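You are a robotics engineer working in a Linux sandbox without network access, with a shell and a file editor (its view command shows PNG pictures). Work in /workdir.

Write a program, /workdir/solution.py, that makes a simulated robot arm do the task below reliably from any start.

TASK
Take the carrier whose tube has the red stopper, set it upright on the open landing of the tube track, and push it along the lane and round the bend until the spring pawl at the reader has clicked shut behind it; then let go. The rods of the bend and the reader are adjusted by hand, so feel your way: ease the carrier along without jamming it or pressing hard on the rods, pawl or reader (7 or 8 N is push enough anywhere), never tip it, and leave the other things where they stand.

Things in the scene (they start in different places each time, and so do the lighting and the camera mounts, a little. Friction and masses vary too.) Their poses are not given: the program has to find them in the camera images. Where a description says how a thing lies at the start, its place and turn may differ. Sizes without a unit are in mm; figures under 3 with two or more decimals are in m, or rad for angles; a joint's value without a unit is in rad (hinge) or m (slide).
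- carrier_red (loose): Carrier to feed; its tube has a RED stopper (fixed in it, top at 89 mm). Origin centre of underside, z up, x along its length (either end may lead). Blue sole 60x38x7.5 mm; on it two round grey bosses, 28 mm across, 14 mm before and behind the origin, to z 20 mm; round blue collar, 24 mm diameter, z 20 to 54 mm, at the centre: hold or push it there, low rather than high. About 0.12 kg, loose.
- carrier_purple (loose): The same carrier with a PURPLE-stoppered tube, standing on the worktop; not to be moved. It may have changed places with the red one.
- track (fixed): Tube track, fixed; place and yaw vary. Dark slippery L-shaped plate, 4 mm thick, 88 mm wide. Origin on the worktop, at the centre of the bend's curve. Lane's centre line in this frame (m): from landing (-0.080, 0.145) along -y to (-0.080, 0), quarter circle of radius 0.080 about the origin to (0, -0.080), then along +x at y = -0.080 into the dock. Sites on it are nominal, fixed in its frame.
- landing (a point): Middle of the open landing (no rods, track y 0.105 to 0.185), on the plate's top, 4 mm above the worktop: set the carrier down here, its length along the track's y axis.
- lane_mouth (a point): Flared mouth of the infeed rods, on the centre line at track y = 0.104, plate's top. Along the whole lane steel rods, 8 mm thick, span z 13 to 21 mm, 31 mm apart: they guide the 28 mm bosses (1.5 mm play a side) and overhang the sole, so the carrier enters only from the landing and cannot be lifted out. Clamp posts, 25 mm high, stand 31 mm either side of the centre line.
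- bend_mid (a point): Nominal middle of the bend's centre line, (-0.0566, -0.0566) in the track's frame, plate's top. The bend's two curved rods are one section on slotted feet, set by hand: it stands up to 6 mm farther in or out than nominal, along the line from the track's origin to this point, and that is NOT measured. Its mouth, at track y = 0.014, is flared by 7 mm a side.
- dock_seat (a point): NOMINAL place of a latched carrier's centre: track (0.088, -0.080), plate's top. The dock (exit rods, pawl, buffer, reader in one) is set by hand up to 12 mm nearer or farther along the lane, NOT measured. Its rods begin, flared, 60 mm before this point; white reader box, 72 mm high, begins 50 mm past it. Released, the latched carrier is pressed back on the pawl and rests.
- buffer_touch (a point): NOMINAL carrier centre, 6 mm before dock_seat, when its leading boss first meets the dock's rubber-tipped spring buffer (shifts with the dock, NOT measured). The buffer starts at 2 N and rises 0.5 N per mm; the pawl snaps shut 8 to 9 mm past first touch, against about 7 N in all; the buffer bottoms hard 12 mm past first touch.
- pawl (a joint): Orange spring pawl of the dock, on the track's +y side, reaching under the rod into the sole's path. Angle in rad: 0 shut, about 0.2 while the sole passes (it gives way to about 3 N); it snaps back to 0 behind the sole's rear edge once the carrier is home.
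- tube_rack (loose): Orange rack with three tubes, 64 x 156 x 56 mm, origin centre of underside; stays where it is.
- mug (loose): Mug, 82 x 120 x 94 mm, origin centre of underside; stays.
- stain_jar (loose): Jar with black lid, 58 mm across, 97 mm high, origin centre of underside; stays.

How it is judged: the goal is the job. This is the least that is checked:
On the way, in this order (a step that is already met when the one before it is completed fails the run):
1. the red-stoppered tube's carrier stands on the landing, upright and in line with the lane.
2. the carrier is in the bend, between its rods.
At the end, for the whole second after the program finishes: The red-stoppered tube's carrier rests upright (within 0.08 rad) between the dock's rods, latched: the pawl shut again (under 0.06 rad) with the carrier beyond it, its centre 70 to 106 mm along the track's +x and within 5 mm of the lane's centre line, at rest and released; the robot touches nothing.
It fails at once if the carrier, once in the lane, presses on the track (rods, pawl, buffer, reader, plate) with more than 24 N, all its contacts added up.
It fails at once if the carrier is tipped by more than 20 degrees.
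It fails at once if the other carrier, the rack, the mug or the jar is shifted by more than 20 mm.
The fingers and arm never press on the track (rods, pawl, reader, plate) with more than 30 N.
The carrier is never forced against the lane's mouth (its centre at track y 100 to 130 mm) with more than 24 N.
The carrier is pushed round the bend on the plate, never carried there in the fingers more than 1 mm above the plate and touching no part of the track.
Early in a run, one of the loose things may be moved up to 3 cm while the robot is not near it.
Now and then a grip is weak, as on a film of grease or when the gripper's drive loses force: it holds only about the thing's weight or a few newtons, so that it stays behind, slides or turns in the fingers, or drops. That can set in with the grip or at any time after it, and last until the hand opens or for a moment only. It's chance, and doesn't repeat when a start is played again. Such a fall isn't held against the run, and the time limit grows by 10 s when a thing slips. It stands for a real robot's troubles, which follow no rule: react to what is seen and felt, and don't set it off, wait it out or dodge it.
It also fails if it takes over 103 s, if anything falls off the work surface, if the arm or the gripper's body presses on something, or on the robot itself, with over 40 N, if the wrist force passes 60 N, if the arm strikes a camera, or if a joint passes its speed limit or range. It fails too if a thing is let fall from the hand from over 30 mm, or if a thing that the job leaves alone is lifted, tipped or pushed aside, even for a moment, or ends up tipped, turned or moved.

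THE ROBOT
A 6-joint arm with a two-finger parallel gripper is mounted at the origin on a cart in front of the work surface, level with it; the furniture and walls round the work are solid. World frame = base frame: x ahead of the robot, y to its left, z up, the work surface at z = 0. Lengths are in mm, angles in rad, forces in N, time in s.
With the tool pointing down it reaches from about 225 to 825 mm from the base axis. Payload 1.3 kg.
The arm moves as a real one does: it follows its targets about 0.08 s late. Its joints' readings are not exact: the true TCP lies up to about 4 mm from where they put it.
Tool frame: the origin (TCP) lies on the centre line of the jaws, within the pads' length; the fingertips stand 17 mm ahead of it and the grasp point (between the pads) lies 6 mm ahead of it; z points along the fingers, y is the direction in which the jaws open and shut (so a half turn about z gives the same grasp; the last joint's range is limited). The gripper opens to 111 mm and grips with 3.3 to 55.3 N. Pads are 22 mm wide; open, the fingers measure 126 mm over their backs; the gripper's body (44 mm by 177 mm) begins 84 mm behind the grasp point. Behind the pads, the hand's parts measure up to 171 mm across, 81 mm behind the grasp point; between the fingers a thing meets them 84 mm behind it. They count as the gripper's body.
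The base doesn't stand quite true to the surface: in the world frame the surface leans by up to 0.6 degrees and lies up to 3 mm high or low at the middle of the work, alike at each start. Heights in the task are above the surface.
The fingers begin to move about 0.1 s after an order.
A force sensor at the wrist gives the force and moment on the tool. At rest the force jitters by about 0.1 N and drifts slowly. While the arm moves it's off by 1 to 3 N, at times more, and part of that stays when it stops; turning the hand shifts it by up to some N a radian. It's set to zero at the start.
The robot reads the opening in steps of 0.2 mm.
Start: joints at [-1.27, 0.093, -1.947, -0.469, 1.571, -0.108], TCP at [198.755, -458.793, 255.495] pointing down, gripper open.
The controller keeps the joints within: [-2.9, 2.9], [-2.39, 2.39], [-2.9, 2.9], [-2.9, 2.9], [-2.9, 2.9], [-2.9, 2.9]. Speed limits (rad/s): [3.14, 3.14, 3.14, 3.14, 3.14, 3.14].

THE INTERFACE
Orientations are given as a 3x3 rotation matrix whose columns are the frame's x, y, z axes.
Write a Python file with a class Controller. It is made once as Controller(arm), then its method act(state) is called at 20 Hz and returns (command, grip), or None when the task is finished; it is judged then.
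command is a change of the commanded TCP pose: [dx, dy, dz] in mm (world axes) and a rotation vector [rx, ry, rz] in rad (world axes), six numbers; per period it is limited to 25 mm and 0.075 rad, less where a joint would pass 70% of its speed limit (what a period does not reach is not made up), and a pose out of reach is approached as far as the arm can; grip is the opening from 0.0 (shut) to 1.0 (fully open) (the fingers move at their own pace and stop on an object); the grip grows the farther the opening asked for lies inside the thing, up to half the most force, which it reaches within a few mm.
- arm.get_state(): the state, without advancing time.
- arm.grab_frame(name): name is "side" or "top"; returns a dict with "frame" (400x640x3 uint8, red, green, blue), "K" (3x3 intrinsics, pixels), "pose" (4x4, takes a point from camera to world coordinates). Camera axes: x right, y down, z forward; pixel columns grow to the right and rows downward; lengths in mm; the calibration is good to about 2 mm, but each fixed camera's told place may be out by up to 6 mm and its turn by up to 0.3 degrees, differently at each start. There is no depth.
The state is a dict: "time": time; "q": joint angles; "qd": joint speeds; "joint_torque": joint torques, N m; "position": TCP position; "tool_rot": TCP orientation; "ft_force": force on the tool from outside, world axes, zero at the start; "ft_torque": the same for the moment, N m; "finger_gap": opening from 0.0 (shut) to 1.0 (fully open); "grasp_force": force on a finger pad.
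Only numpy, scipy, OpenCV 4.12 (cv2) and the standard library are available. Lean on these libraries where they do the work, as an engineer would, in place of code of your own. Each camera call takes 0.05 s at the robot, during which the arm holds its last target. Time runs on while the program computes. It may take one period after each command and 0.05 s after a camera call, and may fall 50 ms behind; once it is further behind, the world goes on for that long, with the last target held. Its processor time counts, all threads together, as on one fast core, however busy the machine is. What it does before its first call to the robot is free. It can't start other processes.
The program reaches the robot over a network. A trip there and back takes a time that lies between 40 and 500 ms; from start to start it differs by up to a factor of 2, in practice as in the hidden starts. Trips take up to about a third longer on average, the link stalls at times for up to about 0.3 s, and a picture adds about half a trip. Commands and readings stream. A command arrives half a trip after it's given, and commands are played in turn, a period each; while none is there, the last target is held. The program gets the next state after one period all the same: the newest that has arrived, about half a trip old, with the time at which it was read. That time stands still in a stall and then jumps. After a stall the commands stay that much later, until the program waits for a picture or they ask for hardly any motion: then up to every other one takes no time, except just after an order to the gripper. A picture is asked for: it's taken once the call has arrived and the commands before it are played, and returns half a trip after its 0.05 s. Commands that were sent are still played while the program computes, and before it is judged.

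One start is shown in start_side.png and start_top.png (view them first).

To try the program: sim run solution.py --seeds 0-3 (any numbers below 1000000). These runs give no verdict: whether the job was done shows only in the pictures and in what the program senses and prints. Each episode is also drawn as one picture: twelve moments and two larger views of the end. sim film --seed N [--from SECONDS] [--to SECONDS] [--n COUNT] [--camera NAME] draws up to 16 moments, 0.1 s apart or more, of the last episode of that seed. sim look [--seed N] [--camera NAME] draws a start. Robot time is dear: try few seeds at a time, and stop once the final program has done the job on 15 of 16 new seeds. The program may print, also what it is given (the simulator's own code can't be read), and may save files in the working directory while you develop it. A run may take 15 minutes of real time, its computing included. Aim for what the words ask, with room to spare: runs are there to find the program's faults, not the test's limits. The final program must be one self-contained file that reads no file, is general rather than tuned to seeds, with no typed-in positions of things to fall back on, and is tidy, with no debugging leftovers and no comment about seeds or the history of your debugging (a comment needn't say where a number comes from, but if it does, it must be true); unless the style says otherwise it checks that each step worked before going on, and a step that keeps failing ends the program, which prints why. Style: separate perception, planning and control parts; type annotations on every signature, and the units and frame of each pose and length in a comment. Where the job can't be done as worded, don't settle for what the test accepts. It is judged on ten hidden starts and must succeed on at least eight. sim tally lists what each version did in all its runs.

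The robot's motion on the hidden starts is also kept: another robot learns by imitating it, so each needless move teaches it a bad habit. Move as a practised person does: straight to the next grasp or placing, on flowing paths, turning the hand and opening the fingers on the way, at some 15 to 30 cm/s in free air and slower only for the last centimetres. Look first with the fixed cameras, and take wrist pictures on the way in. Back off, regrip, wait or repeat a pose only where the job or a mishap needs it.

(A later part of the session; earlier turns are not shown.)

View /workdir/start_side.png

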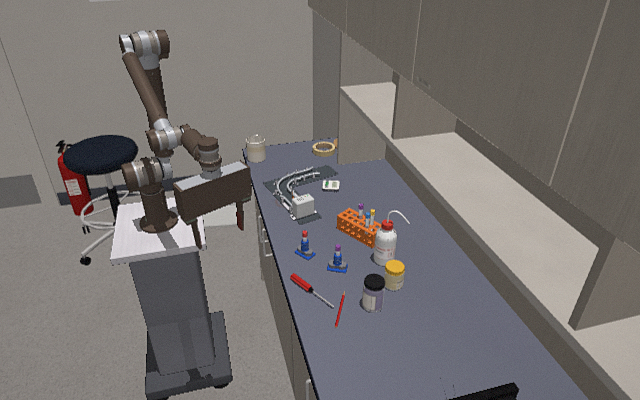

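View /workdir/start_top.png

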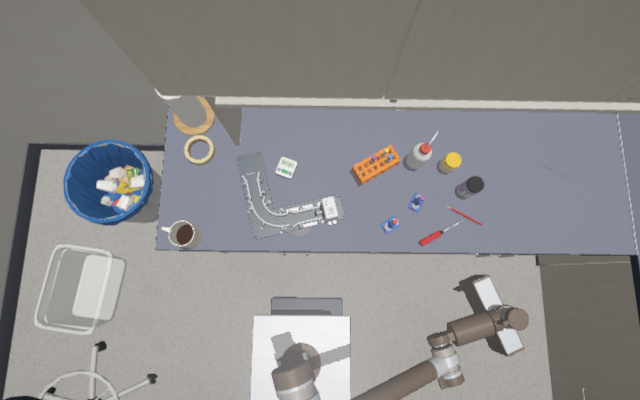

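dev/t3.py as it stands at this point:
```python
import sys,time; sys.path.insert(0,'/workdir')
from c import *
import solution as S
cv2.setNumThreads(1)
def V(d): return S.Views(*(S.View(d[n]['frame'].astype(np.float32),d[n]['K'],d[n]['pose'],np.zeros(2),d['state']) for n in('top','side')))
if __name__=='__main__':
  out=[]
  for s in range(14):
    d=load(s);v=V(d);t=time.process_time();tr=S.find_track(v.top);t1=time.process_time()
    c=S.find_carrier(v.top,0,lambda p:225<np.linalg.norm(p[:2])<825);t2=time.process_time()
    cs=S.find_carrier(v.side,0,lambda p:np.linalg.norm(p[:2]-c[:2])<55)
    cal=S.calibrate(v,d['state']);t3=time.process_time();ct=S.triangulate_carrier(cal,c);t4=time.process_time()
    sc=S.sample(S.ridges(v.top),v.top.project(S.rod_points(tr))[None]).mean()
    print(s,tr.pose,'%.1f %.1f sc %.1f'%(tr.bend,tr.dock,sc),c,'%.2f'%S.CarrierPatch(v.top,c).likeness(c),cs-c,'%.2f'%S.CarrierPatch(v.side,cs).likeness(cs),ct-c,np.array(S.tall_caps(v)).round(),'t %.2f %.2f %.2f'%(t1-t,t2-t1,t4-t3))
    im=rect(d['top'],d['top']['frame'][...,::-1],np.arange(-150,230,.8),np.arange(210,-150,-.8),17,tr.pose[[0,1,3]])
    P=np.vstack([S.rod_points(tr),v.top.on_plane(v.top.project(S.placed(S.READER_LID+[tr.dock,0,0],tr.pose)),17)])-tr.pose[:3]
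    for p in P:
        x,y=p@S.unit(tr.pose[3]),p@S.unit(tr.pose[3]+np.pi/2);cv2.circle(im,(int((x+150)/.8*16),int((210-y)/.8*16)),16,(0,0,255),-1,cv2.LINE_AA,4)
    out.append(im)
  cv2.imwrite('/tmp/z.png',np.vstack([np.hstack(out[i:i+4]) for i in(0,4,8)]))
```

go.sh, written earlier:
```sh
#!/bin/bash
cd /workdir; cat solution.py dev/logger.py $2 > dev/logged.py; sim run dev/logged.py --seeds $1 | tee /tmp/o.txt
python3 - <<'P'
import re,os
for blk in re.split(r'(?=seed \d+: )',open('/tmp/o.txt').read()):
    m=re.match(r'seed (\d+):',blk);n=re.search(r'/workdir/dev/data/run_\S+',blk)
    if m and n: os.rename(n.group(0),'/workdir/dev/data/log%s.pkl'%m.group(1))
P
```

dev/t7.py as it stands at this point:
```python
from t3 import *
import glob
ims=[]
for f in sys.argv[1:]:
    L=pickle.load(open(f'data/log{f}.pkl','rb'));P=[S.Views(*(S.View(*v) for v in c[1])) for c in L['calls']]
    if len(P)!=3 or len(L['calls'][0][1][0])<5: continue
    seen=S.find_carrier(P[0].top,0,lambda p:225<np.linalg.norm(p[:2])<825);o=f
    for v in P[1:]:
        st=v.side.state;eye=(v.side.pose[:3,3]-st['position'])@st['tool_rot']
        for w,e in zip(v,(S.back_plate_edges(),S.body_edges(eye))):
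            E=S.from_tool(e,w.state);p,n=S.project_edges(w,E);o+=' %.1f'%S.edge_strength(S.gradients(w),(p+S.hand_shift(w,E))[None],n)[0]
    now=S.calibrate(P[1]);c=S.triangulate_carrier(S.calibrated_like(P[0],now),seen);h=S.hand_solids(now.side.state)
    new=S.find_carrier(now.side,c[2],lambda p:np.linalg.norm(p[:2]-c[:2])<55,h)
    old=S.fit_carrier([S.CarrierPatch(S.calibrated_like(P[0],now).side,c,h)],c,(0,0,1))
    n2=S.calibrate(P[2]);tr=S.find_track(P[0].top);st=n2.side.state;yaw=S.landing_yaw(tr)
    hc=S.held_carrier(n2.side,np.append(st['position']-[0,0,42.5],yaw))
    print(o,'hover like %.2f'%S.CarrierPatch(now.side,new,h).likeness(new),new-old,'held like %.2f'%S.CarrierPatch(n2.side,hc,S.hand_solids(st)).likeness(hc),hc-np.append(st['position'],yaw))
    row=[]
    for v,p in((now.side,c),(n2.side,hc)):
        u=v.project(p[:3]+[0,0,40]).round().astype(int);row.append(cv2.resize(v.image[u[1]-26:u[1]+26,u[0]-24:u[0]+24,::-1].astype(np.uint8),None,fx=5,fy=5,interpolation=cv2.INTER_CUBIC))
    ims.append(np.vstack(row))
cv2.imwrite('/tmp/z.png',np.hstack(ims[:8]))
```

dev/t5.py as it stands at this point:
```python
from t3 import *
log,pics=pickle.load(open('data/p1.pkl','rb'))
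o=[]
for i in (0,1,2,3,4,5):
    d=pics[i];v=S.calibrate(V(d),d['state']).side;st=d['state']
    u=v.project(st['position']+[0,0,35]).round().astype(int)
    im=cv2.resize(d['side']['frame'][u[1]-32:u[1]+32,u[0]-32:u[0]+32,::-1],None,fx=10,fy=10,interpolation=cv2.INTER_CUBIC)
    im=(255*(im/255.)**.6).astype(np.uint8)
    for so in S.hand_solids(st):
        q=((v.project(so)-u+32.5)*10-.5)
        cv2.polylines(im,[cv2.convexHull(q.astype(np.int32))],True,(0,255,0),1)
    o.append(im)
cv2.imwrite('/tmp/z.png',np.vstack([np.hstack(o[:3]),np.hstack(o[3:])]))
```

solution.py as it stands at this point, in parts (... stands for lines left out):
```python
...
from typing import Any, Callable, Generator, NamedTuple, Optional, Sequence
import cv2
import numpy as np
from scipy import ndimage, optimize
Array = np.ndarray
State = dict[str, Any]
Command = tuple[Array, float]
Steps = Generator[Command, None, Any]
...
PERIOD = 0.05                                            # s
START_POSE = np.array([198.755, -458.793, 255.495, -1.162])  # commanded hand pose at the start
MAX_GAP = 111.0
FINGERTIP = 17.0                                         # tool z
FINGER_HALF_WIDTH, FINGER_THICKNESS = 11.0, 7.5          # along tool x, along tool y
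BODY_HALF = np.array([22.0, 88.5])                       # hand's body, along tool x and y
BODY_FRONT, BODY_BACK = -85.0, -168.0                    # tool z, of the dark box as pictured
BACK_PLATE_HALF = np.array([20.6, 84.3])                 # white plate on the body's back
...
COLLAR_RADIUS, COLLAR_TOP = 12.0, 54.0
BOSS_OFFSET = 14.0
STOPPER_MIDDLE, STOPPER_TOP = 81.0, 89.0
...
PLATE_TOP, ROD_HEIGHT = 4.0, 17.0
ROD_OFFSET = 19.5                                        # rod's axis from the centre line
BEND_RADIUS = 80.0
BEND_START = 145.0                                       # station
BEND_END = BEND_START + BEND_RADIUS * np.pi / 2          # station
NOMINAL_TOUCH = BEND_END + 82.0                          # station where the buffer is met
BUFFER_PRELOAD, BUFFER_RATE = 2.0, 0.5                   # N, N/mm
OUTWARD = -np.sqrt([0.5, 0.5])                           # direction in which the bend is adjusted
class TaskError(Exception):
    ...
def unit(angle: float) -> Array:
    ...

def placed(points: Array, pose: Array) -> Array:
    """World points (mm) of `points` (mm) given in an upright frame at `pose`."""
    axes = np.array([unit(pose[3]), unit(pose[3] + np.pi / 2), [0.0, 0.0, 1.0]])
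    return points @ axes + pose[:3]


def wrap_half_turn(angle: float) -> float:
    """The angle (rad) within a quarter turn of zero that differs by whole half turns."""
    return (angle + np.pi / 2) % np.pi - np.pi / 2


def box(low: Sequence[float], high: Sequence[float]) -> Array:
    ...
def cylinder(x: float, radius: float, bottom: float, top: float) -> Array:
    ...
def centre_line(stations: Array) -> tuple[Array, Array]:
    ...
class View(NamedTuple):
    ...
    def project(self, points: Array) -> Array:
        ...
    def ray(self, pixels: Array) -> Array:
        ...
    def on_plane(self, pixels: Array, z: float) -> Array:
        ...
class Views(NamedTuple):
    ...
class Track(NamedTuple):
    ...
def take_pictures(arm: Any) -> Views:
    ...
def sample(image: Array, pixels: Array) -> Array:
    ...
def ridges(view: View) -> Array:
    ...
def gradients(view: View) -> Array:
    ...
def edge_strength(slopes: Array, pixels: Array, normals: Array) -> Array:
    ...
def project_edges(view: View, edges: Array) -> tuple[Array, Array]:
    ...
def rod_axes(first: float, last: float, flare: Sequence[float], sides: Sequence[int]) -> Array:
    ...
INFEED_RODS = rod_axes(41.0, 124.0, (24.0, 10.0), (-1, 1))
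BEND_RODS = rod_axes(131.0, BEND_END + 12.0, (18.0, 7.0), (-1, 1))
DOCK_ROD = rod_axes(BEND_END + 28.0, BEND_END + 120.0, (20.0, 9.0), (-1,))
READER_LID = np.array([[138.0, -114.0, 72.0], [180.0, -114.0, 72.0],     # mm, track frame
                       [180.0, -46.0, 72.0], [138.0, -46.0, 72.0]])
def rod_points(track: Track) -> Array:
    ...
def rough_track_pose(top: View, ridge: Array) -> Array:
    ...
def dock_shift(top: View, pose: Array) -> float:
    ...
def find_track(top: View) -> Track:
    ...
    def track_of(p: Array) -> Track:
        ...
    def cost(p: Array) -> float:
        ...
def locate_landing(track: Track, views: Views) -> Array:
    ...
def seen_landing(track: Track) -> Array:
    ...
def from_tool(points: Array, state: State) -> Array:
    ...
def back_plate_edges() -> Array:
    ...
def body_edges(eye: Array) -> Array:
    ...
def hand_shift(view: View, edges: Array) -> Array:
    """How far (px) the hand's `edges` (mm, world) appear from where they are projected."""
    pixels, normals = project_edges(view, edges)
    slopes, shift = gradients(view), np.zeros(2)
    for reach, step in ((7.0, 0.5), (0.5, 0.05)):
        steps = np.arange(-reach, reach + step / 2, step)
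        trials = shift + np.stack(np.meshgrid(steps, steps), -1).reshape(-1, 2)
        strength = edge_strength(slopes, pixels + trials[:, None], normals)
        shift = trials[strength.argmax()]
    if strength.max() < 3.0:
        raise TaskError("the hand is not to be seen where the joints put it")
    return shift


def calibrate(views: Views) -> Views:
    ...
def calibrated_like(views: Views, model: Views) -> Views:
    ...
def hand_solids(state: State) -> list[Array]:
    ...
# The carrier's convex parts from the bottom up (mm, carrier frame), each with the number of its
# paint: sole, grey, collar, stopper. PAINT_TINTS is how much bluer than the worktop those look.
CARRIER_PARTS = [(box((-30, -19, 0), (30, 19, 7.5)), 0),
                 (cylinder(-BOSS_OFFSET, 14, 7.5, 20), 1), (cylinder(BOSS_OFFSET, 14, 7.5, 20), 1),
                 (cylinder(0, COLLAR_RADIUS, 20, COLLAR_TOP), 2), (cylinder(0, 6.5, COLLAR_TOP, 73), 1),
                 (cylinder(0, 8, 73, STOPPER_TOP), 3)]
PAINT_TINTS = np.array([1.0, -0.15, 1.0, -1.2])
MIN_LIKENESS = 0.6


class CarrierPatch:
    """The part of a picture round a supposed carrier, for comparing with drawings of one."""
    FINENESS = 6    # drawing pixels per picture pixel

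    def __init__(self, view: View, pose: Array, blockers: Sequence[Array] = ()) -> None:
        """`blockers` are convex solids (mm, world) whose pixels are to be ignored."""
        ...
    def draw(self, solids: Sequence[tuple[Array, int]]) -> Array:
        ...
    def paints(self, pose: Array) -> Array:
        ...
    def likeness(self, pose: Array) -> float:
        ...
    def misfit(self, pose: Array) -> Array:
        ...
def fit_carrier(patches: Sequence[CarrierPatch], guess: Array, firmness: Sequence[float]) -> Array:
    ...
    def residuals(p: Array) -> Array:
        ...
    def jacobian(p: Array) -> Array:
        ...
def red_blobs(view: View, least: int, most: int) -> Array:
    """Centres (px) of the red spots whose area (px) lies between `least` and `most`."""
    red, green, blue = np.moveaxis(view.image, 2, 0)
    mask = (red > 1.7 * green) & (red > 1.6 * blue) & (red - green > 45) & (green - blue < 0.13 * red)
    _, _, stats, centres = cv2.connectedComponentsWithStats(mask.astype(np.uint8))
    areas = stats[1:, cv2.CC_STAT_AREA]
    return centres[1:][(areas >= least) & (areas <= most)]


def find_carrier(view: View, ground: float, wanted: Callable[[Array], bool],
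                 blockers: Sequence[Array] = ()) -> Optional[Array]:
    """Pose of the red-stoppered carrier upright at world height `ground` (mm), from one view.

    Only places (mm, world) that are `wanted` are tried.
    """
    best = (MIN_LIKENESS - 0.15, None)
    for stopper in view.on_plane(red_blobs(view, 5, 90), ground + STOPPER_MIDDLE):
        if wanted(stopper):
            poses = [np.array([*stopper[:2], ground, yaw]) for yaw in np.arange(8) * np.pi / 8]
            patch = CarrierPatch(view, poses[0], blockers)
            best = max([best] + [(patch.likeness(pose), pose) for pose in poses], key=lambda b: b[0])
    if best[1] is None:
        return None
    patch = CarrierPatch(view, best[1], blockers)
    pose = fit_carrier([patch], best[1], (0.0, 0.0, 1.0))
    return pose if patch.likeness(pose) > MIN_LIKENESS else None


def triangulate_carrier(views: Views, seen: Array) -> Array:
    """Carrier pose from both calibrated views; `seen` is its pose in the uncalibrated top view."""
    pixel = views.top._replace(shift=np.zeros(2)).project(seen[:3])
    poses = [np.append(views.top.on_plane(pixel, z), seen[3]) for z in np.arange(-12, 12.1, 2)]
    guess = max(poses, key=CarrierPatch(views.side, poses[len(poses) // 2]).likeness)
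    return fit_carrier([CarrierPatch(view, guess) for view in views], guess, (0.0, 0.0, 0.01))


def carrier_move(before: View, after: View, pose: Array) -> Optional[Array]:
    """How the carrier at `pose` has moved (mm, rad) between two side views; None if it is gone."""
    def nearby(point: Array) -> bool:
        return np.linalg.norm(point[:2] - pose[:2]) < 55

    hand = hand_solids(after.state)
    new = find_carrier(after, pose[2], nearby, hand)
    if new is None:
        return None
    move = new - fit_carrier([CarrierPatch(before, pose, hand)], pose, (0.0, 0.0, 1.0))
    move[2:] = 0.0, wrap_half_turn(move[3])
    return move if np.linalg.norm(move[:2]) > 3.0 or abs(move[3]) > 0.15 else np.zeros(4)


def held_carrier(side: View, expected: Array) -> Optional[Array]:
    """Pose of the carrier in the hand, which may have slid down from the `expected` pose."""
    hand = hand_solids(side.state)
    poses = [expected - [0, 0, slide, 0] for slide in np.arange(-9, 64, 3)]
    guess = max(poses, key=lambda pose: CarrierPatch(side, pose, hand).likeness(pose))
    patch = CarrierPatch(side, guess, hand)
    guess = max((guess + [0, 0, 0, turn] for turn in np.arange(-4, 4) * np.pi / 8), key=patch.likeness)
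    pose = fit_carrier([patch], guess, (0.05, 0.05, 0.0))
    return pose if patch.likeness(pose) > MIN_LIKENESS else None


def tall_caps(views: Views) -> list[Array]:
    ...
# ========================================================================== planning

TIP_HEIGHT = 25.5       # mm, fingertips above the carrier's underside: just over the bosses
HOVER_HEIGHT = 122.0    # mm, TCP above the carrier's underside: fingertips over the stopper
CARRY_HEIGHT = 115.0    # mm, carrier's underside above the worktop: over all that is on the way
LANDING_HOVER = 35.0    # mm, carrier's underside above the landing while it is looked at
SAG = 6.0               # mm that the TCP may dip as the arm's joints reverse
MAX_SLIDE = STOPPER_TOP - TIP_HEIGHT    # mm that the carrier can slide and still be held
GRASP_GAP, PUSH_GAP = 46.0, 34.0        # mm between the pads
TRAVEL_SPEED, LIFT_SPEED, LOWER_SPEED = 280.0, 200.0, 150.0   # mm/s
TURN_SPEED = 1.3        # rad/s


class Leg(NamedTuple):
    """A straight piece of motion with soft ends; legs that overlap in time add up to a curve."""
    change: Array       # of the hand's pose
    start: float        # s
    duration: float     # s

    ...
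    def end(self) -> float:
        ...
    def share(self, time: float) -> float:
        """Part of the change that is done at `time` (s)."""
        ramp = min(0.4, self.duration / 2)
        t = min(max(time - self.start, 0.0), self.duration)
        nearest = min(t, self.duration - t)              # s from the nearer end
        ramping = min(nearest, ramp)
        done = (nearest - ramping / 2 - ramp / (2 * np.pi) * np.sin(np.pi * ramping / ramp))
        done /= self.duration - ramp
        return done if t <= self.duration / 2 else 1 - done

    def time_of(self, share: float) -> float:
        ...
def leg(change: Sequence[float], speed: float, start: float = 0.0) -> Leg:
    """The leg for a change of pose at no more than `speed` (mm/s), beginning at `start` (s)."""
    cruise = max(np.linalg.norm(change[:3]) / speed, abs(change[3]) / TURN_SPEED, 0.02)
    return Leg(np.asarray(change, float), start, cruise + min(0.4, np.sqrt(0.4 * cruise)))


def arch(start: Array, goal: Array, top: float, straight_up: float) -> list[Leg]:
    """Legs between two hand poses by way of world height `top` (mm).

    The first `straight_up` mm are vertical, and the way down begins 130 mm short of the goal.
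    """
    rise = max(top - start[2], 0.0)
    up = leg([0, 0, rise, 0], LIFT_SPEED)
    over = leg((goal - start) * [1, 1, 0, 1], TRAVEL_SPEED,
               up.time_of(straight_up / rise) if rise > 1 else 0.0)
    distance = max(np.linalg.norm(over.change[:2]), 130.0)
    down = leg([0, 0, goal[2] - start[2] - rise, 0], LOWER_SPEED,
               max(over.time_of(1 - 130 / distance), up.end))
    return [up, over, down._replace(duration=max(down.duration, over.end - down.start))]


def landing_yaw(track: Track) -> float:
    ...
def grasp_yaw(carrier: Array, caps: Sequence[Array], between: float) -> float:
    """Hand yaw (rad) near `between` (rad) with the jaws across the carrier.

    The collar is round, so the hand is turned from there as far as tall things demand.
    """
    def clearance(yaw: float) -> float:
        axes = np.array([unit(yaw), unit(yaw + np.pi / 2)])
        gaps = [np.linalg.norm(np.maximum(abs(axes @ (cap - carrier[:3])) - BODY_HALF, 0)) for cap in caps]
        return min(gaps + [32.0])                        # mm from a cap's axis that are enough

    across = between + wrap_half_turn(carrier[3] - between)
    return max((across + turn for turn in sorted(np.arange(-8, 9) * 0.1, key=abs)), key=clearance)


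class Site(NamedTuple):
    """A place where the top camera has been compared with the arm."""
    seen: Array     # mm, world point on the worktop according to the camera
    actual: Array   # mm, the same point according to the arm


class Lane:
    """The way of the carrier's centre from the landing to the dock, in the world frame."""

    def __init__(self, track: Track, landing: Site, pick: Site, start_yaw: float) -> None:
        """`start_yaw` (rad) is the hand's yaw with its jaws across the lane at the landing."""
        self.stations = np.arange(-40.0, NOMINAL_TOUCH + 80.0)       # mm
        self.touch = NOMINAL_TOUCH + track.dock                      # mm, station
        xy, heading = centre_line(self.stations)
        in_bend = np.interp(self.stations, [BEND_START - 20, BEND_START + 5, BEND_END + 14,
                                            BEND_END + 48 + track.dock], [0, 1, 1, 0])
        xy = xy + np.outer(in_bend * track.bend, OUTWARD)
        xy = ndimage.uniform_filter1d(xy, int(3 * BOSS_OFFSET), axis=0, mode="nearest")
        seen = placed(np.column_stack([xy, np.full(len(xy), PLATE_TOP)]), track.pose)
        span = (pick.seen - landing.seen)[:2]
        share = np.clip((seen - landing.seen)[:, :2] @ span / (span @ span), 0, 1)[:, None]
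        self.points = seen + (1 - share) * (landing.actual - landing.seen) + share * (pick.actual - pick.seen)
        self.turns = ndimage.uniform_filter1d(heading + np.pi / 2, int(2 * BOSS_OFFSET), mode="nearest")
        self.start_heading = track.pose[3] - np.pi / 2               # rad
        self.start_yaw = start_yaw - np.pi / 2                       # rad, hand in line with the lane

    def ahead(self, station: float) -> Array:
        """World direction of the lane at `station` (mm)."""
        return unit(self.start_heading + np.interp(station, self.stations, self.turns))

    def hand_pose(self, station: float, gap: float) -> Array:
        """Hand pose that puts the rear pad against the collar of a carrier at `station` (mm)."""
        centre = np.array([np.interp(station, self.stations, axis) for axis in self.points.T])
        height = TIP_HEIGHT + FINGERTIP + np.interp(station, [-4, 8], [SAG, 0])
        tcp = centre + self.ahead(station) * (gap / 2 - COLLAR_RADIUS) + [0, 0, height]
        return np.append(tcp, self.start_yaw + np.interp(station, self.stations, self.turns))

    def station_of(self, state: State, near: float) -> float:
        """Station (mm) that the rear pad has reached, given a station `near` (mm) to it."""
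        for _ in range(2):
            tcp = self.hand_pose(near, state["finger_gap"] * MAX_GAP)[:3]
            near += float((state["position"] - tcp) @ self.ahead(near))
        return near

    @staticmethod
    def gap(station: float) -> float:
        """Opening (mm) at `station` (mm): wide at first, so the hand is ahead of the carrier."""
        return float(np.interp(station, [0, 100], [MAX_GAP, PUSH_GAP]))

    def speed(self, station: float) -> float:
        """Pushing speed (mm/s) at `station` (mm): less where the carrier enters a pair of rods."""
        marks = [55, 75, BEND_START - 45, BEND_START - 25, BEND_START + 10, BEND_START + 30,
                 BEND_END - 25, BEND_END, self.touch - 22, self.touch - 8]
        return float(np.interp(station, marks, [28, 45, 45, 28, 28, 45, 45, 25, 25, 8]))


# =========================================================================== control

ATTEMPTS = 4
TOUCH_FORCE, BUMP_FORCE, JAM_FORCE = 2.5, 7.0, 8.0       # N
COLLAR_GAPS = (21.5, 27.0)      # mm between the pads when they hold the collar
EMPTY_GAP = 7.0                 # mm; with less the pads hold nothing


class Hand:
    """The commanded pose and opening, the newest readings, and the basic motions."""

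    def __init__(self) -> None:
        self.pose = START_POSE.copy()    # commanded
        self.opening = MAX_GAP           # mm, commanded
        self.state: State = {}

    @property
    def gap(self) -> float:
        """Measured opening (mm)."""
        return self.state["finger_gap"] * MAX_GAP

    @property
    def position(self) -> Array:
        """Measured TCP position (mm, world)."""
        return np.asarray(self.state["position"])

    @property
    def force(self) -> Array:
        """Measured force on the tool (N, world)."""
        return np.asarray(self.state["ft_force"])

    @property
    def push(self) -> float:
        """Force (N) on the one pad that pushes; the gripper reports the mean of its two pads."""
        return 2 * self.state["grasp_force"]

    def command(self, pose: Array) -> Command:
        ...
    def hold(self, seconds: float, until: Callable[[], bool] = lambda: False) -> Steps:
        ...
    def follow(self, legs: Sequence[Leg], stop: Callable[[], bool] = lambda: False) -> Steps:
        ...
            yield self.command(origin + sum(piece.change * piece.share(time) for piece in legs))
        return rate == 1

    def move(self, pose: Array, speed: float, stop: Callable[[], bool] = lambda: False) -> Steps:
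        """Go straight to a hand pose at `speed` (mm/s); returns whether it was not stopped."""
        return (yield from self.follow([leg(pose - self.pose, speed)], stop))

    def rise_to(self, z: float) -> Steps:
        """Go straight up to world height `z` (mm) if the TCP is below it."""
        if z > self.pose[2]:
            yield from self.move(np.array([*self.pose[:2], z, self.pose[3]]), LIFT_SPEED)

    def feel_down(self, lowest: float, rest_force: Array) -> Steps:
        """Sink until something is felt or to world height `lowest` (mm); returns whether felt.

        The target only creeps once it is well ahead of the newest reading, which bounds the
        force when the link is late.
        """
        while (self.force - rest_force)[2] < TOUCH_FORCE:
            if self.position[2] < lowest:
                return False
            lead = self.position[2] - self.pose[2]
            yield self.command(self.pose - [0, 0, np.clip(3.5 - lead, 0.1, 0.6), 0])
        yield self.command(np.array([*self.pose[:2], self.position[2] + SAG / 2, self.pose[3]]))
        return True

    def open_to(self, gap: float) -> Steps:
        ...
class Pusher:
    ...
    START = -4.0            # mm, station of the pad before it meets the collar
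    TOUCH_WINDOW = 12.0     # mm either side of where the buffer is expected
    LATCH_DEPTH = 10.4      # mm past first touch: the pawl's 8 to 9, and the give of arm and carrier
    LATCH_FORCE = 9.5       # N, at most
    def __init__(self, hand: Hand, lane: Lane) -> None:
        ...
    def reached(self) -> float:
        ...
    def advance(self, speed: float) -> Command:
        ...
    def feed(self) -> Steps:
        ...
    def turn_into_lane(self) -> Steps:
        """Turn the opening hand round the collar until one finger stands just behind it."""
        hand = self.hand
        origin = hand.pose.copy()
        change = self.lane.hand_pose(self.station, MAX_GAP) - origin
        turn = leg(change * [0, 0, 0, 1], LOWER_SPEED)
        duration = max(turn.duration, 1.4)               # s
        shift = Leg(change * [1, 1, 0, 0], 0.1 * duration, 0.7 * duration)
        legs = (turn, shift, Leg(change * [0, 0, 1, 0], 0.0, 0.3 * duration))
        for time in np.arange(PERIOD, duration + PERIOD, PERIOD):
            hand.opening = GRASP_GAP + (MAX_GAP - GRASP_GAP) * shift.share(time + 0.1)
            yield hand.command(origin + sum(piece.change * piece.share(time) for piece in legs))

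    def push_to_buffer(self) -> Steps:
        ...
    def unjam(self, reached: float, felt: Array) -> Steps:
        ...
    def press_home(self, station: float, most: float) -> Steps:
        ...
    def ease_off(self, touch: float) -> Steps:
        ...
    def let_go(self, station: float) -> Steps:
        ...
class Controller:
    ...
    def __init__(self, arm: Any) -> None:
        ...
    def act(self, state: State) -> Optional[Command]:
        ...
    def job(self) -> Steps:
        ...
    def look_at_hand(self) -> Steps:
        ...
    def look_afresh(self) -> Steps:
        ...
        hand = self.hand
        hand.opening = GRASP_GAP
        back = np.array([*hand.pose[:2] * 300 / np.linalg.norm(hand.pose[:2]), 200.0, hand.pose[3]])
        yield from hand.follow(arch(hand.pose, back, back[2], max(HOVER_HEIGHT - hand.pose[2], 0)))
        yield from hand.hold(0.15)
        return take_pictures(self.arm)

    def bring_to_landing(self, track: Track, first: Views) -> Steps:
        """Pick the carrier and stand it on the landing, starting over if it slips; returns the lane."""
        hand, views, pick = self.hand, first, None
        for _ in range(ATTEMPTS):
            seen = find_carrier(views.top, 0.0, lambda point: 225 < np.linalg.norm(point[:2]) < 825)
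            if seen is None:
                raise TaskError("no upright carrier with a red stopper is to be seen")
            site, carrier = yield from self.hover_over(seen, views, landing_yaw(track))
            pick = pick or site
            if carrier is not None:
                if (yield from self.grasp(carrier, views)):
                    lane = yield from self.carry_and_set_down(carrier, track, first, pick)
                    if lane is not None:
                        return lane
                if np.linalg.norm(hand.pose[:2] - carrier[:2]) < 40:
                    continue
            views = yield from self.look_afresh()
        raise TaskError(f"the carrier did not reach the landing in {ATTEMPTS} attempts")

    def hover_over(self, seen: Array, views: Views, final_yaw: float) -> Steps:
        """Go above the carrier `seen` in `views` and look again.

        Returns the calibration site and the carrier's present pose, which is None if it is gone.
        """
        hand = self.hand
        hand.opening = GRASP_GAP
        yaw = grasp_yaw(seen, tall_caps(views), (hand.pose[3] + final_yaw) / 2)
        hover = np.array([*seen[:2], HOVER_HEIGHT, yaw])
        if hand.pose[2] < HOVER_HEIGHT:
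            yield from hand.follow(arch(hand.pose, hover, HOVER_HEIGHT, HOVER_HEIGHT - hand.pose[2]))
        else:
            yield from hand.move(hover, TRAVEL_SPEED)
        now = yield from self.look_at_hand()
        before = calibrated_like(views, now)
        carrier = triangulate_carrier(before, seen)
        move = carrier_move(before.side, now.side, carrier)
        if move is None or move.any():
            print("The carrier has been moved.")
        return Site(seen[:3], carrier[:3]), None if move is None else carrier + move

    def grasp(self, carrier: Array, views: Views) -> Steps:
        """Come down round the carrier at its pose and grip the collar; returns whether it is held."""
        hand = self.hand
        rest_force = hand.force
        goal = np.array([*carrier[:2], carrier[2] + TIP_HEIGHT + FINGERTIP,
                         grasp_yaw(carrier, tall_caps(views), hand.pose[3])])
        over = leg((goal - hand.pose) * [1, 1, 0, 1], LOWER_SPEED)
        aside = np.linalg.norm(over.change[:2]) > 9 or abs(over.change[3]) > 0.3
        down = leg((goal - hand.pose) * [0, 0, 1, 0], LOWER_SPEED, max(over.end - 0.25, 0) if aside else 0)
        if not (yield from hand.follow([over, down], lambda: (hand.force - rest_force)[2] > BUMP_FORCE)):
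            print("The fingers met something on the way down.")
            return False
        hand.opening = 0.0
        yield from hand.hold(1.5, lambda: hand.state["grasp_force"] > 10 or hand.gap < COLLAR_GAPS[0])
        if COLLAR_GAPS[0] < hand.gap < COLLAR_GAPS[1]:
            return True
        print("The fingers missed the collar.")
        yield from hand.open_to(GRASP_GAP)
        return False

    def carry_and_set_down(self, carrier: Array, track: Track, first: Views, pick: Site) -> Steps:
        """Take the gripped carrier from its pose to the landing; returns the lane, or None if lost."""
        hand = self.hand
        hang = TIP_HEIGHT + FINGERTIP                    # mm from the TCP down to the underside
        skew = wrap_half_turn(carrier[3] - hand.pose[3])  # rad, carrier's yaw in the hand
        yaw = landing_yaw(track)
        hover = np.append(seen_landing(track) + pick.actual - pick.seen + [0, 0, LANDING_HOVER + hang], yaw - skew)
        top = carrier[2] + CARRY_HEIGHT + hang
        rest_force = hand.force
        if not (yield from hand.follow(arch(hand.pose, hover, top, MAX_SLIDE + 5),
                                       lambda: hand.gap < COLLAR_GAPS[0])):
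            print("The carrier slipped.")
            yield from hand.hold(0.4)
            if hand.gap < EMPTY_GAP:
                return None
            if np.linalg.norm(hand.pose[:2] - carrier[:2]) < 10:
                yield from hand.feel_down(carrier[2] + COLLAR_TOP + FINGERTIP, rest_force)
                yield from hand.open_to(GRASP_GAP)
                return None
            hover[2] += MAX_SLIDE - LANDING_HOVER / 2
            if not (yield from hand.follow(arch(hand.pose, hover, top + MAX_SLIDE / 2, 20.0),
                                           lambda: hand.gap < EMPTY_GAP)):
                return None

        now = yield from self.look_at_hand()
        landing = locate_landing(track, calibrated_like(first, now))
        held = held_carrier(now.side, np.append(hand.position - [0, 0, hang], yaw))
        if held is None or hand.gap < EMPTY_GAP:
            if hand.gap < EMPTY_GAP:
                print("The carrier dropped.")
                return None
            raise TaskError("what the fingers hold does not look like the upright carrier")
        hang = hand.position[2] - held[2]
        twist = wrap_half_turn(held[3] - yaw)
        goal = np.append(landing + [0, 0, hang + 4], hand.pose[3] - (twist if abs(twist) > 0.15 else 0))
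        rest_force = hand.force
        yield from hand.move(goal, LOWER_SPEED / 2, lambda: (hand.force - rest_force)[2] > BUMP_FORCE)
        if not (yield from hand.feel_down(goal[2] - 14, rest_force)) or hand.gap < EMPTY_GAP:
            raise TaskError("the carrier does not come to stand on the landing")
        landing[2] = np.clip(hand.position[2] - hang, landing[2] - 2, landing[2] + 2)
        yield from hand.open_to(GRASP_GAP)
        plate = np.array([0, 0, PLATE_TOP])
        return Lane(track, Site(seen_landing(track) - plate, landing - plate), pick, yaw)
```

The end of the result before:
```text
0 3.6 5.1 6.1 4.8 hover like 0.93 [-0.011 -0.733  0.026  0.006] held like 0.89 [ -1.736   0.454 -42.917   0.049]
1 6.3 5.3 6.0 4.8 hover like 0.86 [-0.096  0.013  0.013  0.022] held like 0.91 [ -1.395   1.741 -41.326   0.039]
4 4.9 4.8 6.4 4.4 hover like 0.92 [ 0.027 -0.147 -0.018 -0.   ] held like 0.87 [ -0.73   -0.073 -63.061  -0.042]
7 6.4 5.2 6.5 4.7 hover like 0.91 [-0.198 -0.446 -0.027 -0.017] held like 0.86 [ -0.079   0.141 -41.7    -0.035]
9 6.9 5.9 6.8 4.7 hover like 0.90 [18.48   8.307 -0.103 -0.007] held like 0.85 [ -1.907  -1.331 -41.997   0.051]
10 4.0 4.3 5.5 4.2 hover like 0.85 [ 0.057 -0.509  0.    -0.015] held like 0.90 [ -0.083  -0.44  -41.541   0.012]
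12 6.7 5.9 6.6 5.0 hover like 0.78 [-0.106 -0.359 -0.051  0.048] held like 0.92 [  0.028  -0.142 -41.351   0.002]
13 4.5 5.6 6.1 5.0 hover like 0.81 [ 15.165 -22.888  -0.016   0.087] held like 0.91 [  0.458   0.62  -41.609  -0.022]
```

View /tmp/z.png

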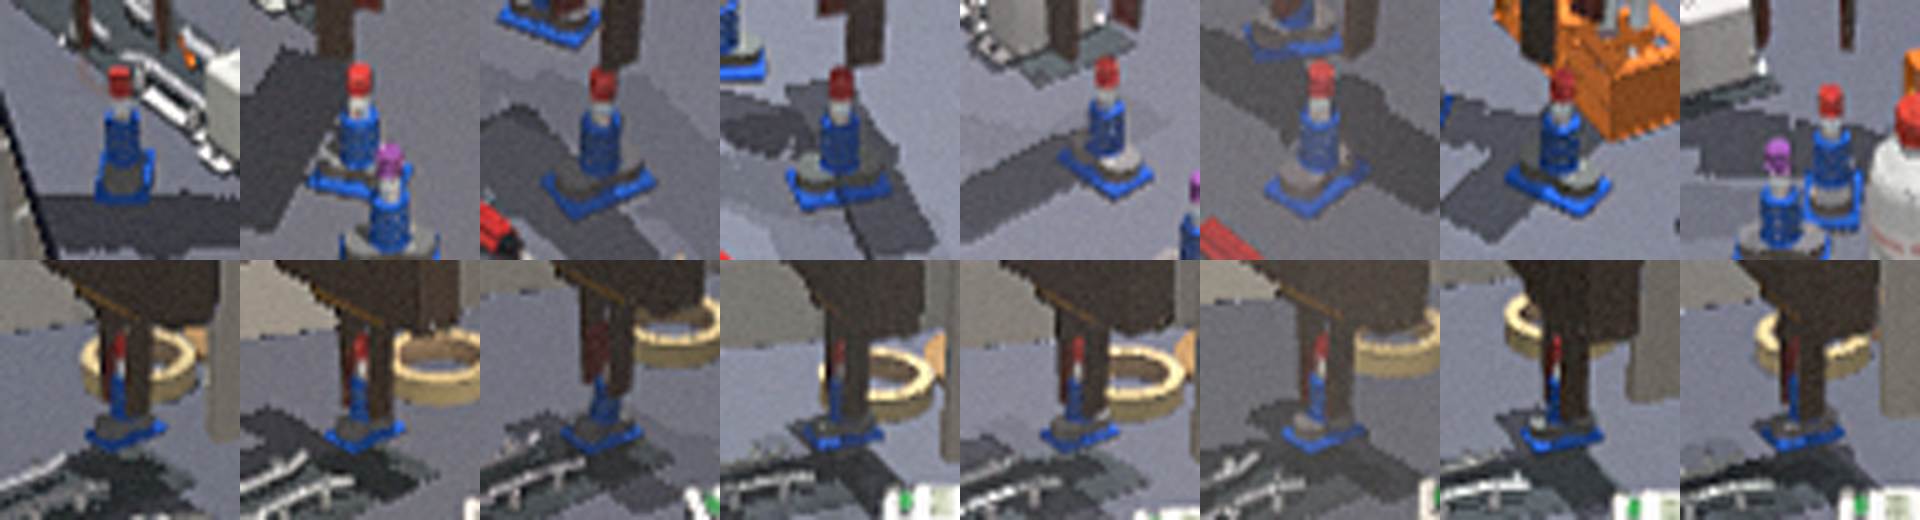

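```bash
cd /workdir/dev; cat > t8.py <<'E'
from t3 import *
ims=[]
for f in sys.argv[1:]:
    L=pickle.load(open(f'data/log{f}.pkl','rb'));P=[S.Views(*(S.View(*v) for v in c[1])) for c in L['calls']]
    w=P[1].top;E=S.from_tool(S.back_plate_edges(),w.state);p,n=S.project_edges(w,E);sh=S.hand_shift(w,E)
    a=np.arange(-7,7.1,.25);T=np.stack(np.meshgrid(a,a),-1).reshape(-1,2);sc=S.edge_strength(S.gradients(w),p+T[:,None],n)
    print(f,sh,sc.max(),sc[np.linalg.norm(T-sh,axis=1)>2.5].max())
    u=p.mean(0).round().astype(int);im=cv2.resize(w.image[u[1]-45:u[1]+45,u[0]-45:u[0]+45,::-1].astype(np.uint8),None,fx=5,fy=5,interpolation=cv2.INTER_CUBIC)
    for q in p+sh: cv2.circle(im,tuple(((q-u+45.5)*5).astype(int)),1,(0,0,255),-1)
    ims.append(np.vstack([im,cv2.cvtColor(cv2.resize((sc.reshape(57,57)/sc.max()*255).astype(np.uint8),(450,450)),cv2.COLOR_GRAY2BGR)]))
cv2.imwrite('/tmp/z.png',np.hstack(ims))
E
python3 t8.py 0 10 13 5
```

View /tmp/z.png

```text
0 [ 0.3 -1.5] 3.6278617735263183 2.902970491201952
10 [-0.15  0.2 ] 4.00148878275924 3.0075868337397242
13 [-0.05 -1.1 ] 4.510987493378643 3.6520451156250417
5 [0.2  1.05] 5.72859581940852 4.317627765898552
```

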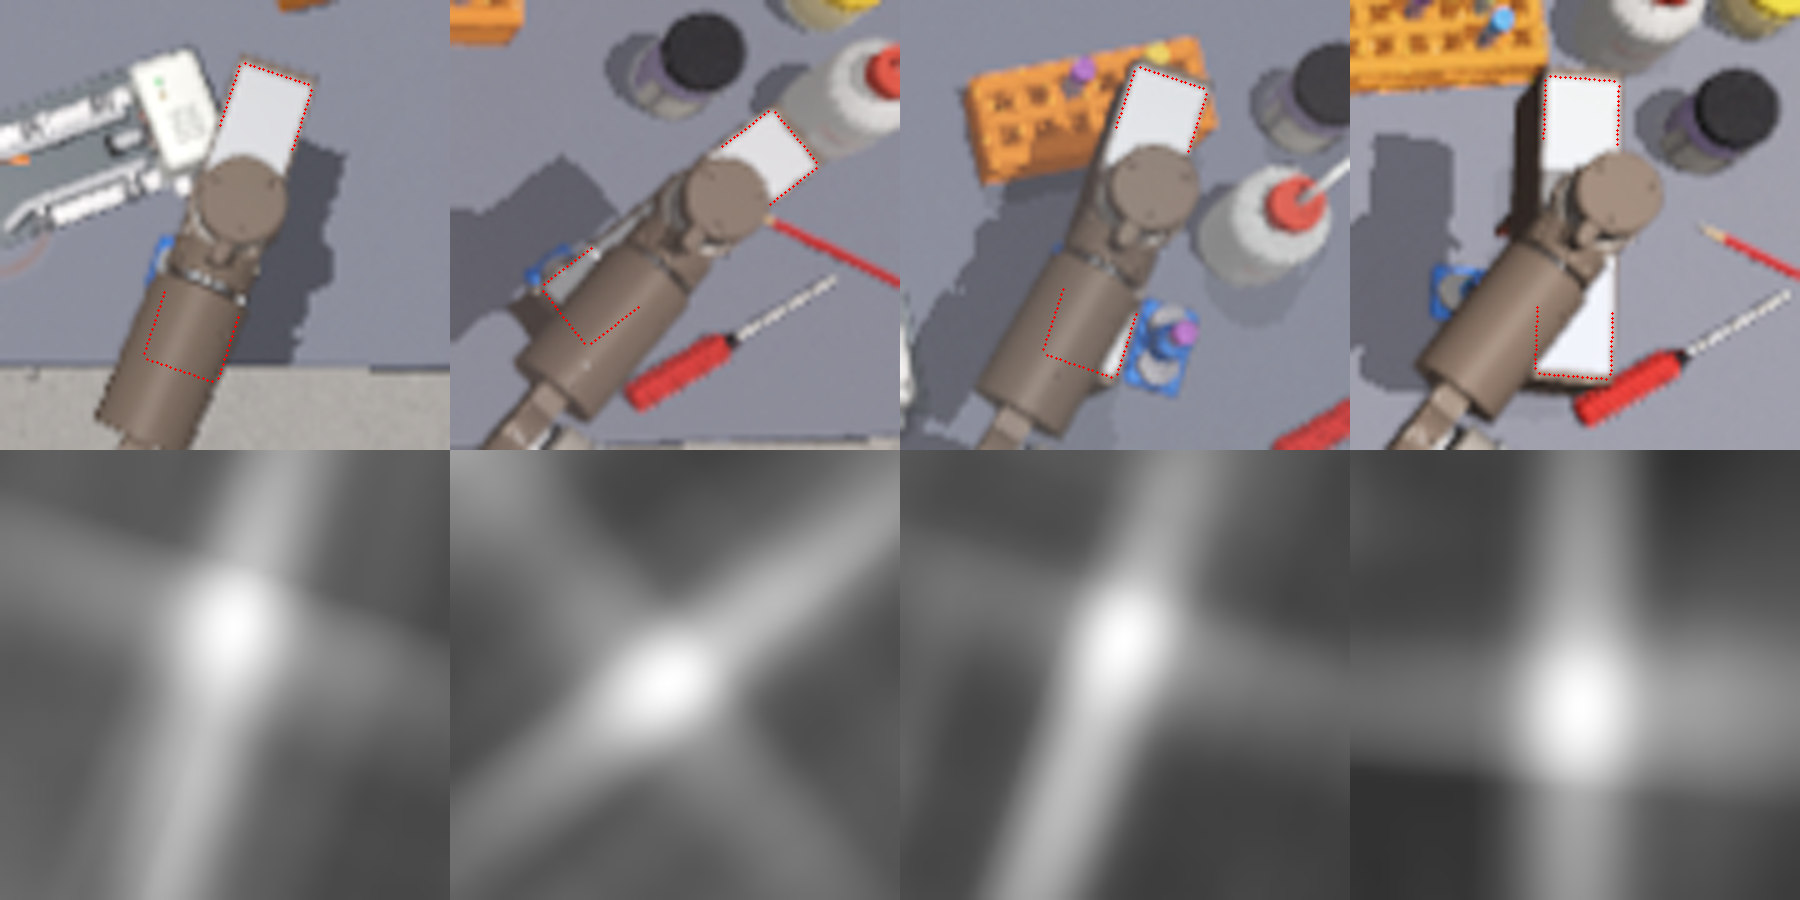

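```bash
cd /workdir; python3 - <<'E'
s=open('solution.py').read()
def rep(a,b):
    global s
    assert s.count(a)==1,(s.count(a),a)
    s=s.replace(a,b)
rep("strength.max() < 3.0","strength.max() < 2.3")
rep("(red - green > 45)","(red - green > 35)")
rep("cruise + min(0.4, np.sqrt(0.4 * cruise)))","cruise + RAMP if cruise > RAMP else 2 * np.sqrt(RAMP * cruise))")
rep("ramp = min(0.4, self.duration / 2)","ramp = min(RAMP, self.duration / 2)")
rep('''TURN_SPEED = 1.3        # rad/s
''','''TURN_SPEED = 1.3        # rad/s
RAMP = 0.4              # s to get up to speed
''')
rep(s[s.index("def carrier_move"):s.index("def held_carrier")],'''def carrier_move(before: View, after: View, pose: Array) -> Optional[Array]:
    """How the carrier at `pose` has moved (mm, rad) between two side views; None if it is gone."""
    hand = hand_solids(after.state)
    then, now = CarrierPatch(before, pose, hand), CarrierPatch(after, pose, hand)
    old, new = fit_carrier([then], pose, FIXED_HEIGHT), fit_carrier([now], pose, FIXED_HEIGHT)
    if same_pose(old, new) and now.likeness(new) > then.likeness(old) - 0.12:
        return np.zeros(4)
    new = find_carrier(after, pose[2], lambda point: distance(point, pose) < 55, hand)
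    if new is None:
        return None
    if same_pose(old, new):
        return np.zeros(4)
    return np.array([*(new - old)[:2], 0.0, wrap_half_turn(new[3] - old[3])])


def same_pose(one: Array, other: Array) -> bool:
    """Whether two carrier poses agree as well as two fits to the same scene do."""
    return distance(one, other) < 3.0 and abs(wrap_half_turn(one[3] - other[3])) < 0.15


''')
rep("best[1], (0.0, 0.0, 1.0))","best[1], FIXED_HEIGHT)")
rep('''MIN_LIKENESS = 0.6
''','''MIN_LIKENESS = 0.6
FIXED_HEIGHT = (0.0, 0.0, 1.0)      # firmness for a fit to a single view
''')
rep('''def wrap_half_turn''','''def distance(one: Array, other: Array) -> float:
    """Horizontal distance (mm) between two world points or poses."""
    return float(np.linalg.norm(one[:2] - other[:2]))


def wrap_half_turn''')
rep('''    distance = max(np.linalg.norm(over.change[:2]), 130.0)
''','')
rep("max(over.time_of(1 - 130 / distance), up.end))","max(over.time_of(1 - 130 / max(distance(start, goal), 130)), up.end))")
rep("Leg(change * [0, 0, 1, 0], 0.0, 0.3 * duration))","leg(change * [0, 0, 1, 0], LOWER_SPEED))")
rep('''MAX_SLIDE =''','''HANG = TIP_HEIGHT + FINGERTIP           # mm from the TCP down to the carrier's underside
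MAX_SLIDE =''')
rep("height = TIP_HEIGHT + FINGERTIP + np","height = HANG + np")
rep('''EMPTY_GAP = 7.0 ''','''FIRM_GRIP = 10.0                # N on a pad
NEAR_PICK = 130.0               # mm; from so near, a slipping carrier is put back
EMPTY_GAP = 7.0 ''')
rep('''    @property
    def push(self)''','''    @property
    def firm(self) -> bool:
        """Whether the fingers grip with their proper force."""
        return self.state["grasp_force"] > FIRM_GRIP

    @property
    def push(self)''')
rep(s[s.index("    def rise_to"):s.index("    def feel_down")],"")
s=s[:s.index("    def bring_to_landing")]+'''    def bring_to_landing(self, track: Track, first: Views) -> Steps:
        """Pick the carrier and stand it on the landing, starting over if it slips.

        Returns the lane as calibrated on the way.
        """
        views, pick = first, None
        for _ in range(ATTEMPTS):
            seen = find_carrier(views.top, 0.0, lambda point: 225 < np.linalg.norm(point[:2]) < 825)
            if seen is None:
                raise TaskError("no upright carrier with a red stopper is to be seen")
            caps = tall_caps(views)
            site, carrier = yield from self.hover_over(seen, views, caps, landing_yaw(track))
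            pick = pick or site
            if carrier is not None and (yield from self.grasp(carrier, caps)):
                goal = np.append(seen_landing(track) + pick.actual - pick.seen, landing_yaw(track))
                if (yield from self.carry(carrier, goal)):
                    landing = yield from self.set_down(track, first)
                    if landing is not None:
                        return Lane(track, landing, pick)
            if carrier is None or distance(self.hand.pose, carrier) > NEAR_PICK:
                views = yield from self.look_afresh()
        raise TaskError(f"the carrier did not reach the landing in {ATTEMPTS} attempts")

    def hover_over(self, seen: Array, views: Views, caps: Sequence[Array], final_yaw: float) -> Steps:
        """Go above the carrier's pose `seen` in `views` and look again.

        The hand is to end at `final_yaw` (rad) and keep clear of `caps` (mm, world). Returns the
        calibration site and the carrier's present pose, which is None if it is gone.
        """
        hand = self.hand
        hand.opening = GRASP_GAP
        hover = np.array([*seen[:2], HOVER_HEIGHT, grasp_yaw(seen, caps, (hand.pose[3] + final_yaw) / 2)])
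        if hand.pose[2] < HOVER_HEIGHT:
            yield from hand.follow(arch(hand.pose, hover, HOVER_HEIGHT, HOVER_HEIGHT - hand.pose[2]))
        else:
            yield from hand.move(hover, TRAVEL_SPEED)
        now = yield from self.look_at_hand()
        before = calibrated_like(views, now)
        carrier = triangulate_carrier(before, seen)
        move = carrier_move(before.side, now.side, carrier)
        if move is None or move.any():
            print("The carrier has been moved.")
        return Site(seen[:3], carrier[:3]), None if move is None else carrier + move

    def grasp(self, carrier: Array, caps: Sequence[Array]) -> Steps:
        """Come down round the carrier at its pose and grip the collar; returns whether it is held."""
        hand = self.hand
        goal = np.array([*carrier[:2], carrier[2] + HANG, grasp_yaw(carrier, caps, hand.pose[3])])
        over = leg((goal - hand.pose) * [1, 1, 0, 1], LOWER_SPEED)
        far_off = distance(goal, hand.pose) > 12 or abs(over.change[3]) > 0.3
        down = leg((goal - hand.pose) * [0, 0, 1, 0], LOWER_SPEED, 0.6 * over.end if far_off else 0.0)
        rest_force = hand.force
        if not (yield from hand.follow([over, down], lambda: (hand.force - rest_force)[2] > BUMP_FORCE)):
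            print("The fingers met something on the way down.")
            return False
        for _ in range(2):
            hand.opening = 0.0
            yield from hand.hold(1.5, lambda: hand.gap < COLLAR_GAPS[1])
            firm = yield from hand.hold(0.5, lambda: hand.firm)
            on_collar = COLLAR_GAPS[0] < hand.gap < COLLAR_GAPS[1]
            if firm and on_collar:
                return True
            print("The grip is weak." if on_collar else "The fingers missed the collar.")
            yield from hand.open_to(GRASP_GAP)
            if not on_collar:
                break
        return False

    def carry(self, carrier: Array, goal: Array) -> Steps:
        """Take the gripped carrier from its pose to above the pose `goal`; returns whether it came."""
        hand = self.hand
        gripped, rest_force = hand.pose.copy(), hand.force
        hover = goal + [0, 0, LANDING_HOVER + HANG, wrap_half_turn(gripped[3] - carrier[3])]
        top = gripped[2] + CARRY_HEIGHT

        def slipping() -> bool:
            return hand.gap < COLLAR_GAPS[0] or (not hand.firm and distance(hand.pose, gripped) < 60)

        if (yield from hand.follow(arch(gripped, hover, top, MAX_SLIDE + 5), slipping)):
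            return True
        print("The carrier slips.")
        yield from hand.hold(0.4)
        if hand.gap < EMPTY_GAP:
            return False
        if distance(hand.pose, gripped) < NEAR_PICK:
            yield from self.put_back(gripped, rest_force)
            return False
        hover[2] += MAX_SLIDE - LANDING_HOVER / 2        # it hangs by the stopper
        return (yield from hand.follow(arch(hand.pose, hover, top + MAX_SLIDE / 2, 20.0),
                                       lambda: hand.gap < EMPTY_GAP))

    def put_back(self, gripped: Array, rest_force: Array) -> Steps:
        """Stand the slipping carrier where it was gripped, at hand pose `gripped`, and let go."""
        hand = self.hand
        yield from hand.move(np.array([*gripped[:2], hand.pose[2], gripped[3]]), LOWER_SPEED)
        slide = MAX_SLIDE if hand.gap < COLLAR_GAPS[0] else COLLAR_TOP - TIP_HEIGHT   # mm, at most
        yield from hand.move(gripped + [0, 0, min(slide, hand.pose[2] - gripped[2]), 0], LOWER_SPEED)
        yield from hand.feel_down(gripped[2], rest_force)
        yield from hand.open_to(GRASP_GAP)

    def set_down(self, track: Track, first: Views) -> Steps:
        """Stand the carrier on the landing and open; returns that site, or None if it dropped.

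        `first` are the views in which the track was found.
        """
        hand, yaw = self.hand, landing_yaw(track)
        now = yield from self.look_at_hand()
        if hand.gap < EMPTY_GAP:
            print("The carrier has dropped.")
            return None
        landing = locate_landing(track, calibrated_like(first, now))
        held = held_carrier(now.side, np.append(hand.position - [0, 0, HANG], yaw))
        goal = np.append(landing[:2], hand.pose[2:])
        if held is None:
            print("The carrier is hard to see in the fingers; lowering it by feel alone.")
        else:
            hang, twist = hand.position[2] - held[2], wrap_half_turn(held[3] - yaw)
            goal[2:] = landing[2] + hang + 4, goal[3] - (twist if abs(twist) > 0.12 else 0.0)
        rest_force, gap = hand.force, hand.gap
        steady = yield from hand.move(goal, LOWER_SPEED / 2,
                                      lambda: (hand.force - rest_force)[2] > BUMP_FORCE or hand.gap < gap - 3)
        if not (yield from hand.feel_down(landing[2] + HANG - 12, rest_force)):
            raise TaskError("the landing is not to be felt under the carrier")
        if held is not None and steady:
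            landing[2] = np.clip(hand.position[2] - hang, landing[2] - 2, landing[2] + 2)
        yield from hand.open_to(GRASP_GAP)
        return Site(seen_landing(track) - [0, 0, PLATE_TOP], landing - [0, 0, PLATE_TOP])
'''
rep('''pick: Site, start_yaw: float) -> None:
        """`start_yaw` (rad) is the hand's yaw with its jaws across the lane at the landing."""
''','''pick: Site) -> None:
        """The camera's error is taken to change evenly between the two sites."""
''')
rep("self.start_yaw = start_yaw - np.pi / 2                       #","self.start_yaw = landing_yaw(track) - np.pi / 2              #")
open('solution.py','w').write(s)
E
python3 -m pyflakes solution.py 2>/dev/null; awk 'length>110{print FILENAME": "FNR": "length}' solution.py
cat > dev/inject.py <<'E'

_B2=Controller
_L=locate_landing
class Controller(_B2):
    n=0
    def act(self,state):
        global JAM_FORCE, locate_landing
        key=int(round(_LOG['calls'][0][1][0][2][0,3])) if _LOG['calls'] else 0
        last=_LOG['steps'][-1][3] if _LOG['steps'] else ''
        if key==295:   # sideways error on the landing, false jam, short press
            locate_landing=lambda *a:_L(*a)+[-2.5,5.5,0]
            JAM_FORCE=2.2 if not any('unjam' in x[3] for x in _LOG['steps']) else 8
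            Pusher.LATCH_DEPTH=6.5 if not any('ease_off' in x[3] for x in _LOG['steps']) else 9.4
        if key==310 and ('carry' in last or self.n):   # weak drive just after lifting
            self.n+=1
            if 8<self.n<14: state=dict(state,grasp_force=2.0)
        c=super().act(state)
        if c is None: return None
        name=_LOG['steps'][-1][3]
        if key==311:   # slides down to the stopper on the way
            if 'carry' in name or self.n: self.n+=1
            if 30<self.n<=32: c=(c[0],24.6/111)
            if self.n==33: c=(c[0],22/111)
        if key!=295 and 'push_to' in name and _LOG['steps'][-1][4][0]>70: self.steps=iter(())
        return c
E
dev/go.sh 2,3,4 dev/inject.py | grep -vE "calibrate|run_"; cd dev; python3 summ.py 2
```

View /tmp/z.png

```text
solution.py: 535: 112
seed 2: ran (34.77 s, 0.27 s of it while the program computed)
  peaks (forces smoothed over 0.04 s; joint_speed as a share of its limit): {'wrist_N': 8.75, 'joint_speed': 0.42}
  printed:
       find_track [511.03  46.31   0.     5.16  -3.99   2.  ] 0.36s
       triangulate_carrier [ 490.46 -245.55   -6.08    0.58] 0.10s
       carrier_move [14.58 10.03  0.    0.02] 0.22s
    The carrier has been moved.
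       locate_landing [599.73 180.54   0.75] 0.03s
       held_carrier [601.42 180.44  32.14   0.51] 0.11s
    The carrier jams; easing off.
    The pawl has not caught the carrier.
    The carrier is latched.
seed 3: ran (23.43 s, 0.36 s of it while the program computed)
  peaks (forces smoothed over 0.04 s; joint_speed as a share of its limit): {'wrist_N': 6.7, 'joint_speed': 0.42}
  printed:
       find_track [500.43  90.66   0.     4.84  -2.55  -1.25] 0.48s
       triangulate_carrier [ 457.4  -315.47   -7.29    0.1 ] 0.15s
       carrier_move [0. 0. 0. 0.] 0.10s
    The carrier slips.
       triangulate_carrier [ 457.15 -316.14   -8.61    0.11] 0.08s
       carrier_move [ 0.33 -3.31  0.   -0.04] 0.20s
    The carrier has been moved.
       locate_landing [633.06 194.25   1.75] 0.03s
       held_carrier [634.24 192.86  33.37   0.21] 0.12s
seed 4: ran (10.15 s, 0.27 s of it while the program computed)
  peaks (forces smoothed over 0.04 s; joint_speed as a share of its limit): {'wrist_N': 2.92, 'joint_speed': 0.29}
  printed:
       find_track [495.91  62.98   0.     5.15   1.23  -5.5 ] 0.48s
       triangulate_carrier [ 491.6  -429.29   -6.74    0.26] 0.14s
       carrier_move [0. 0. 0. 0.] 0.16s
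    The carrier slips.
    Giving up: no upright carrier with a red stopper is to be seen.
seed 2 drawn, picture: /workdir/pics/film_31_2.png
seed 3 drawn, picture: /workdir/pics/film_31_3.png
seed 4 drawn, picture: /workdir/pics/film_31_4.png
3 run
2 T 33.3 touch err -1.2 maxdepth 11.3 peak 8.0 rest 7.9 | lane max 3.1 at 296 | dz -2.0 4.5 turn dz -7.1 | feel 12 steps F 7.0 | Fz dock 3.3 lat 3.2
```

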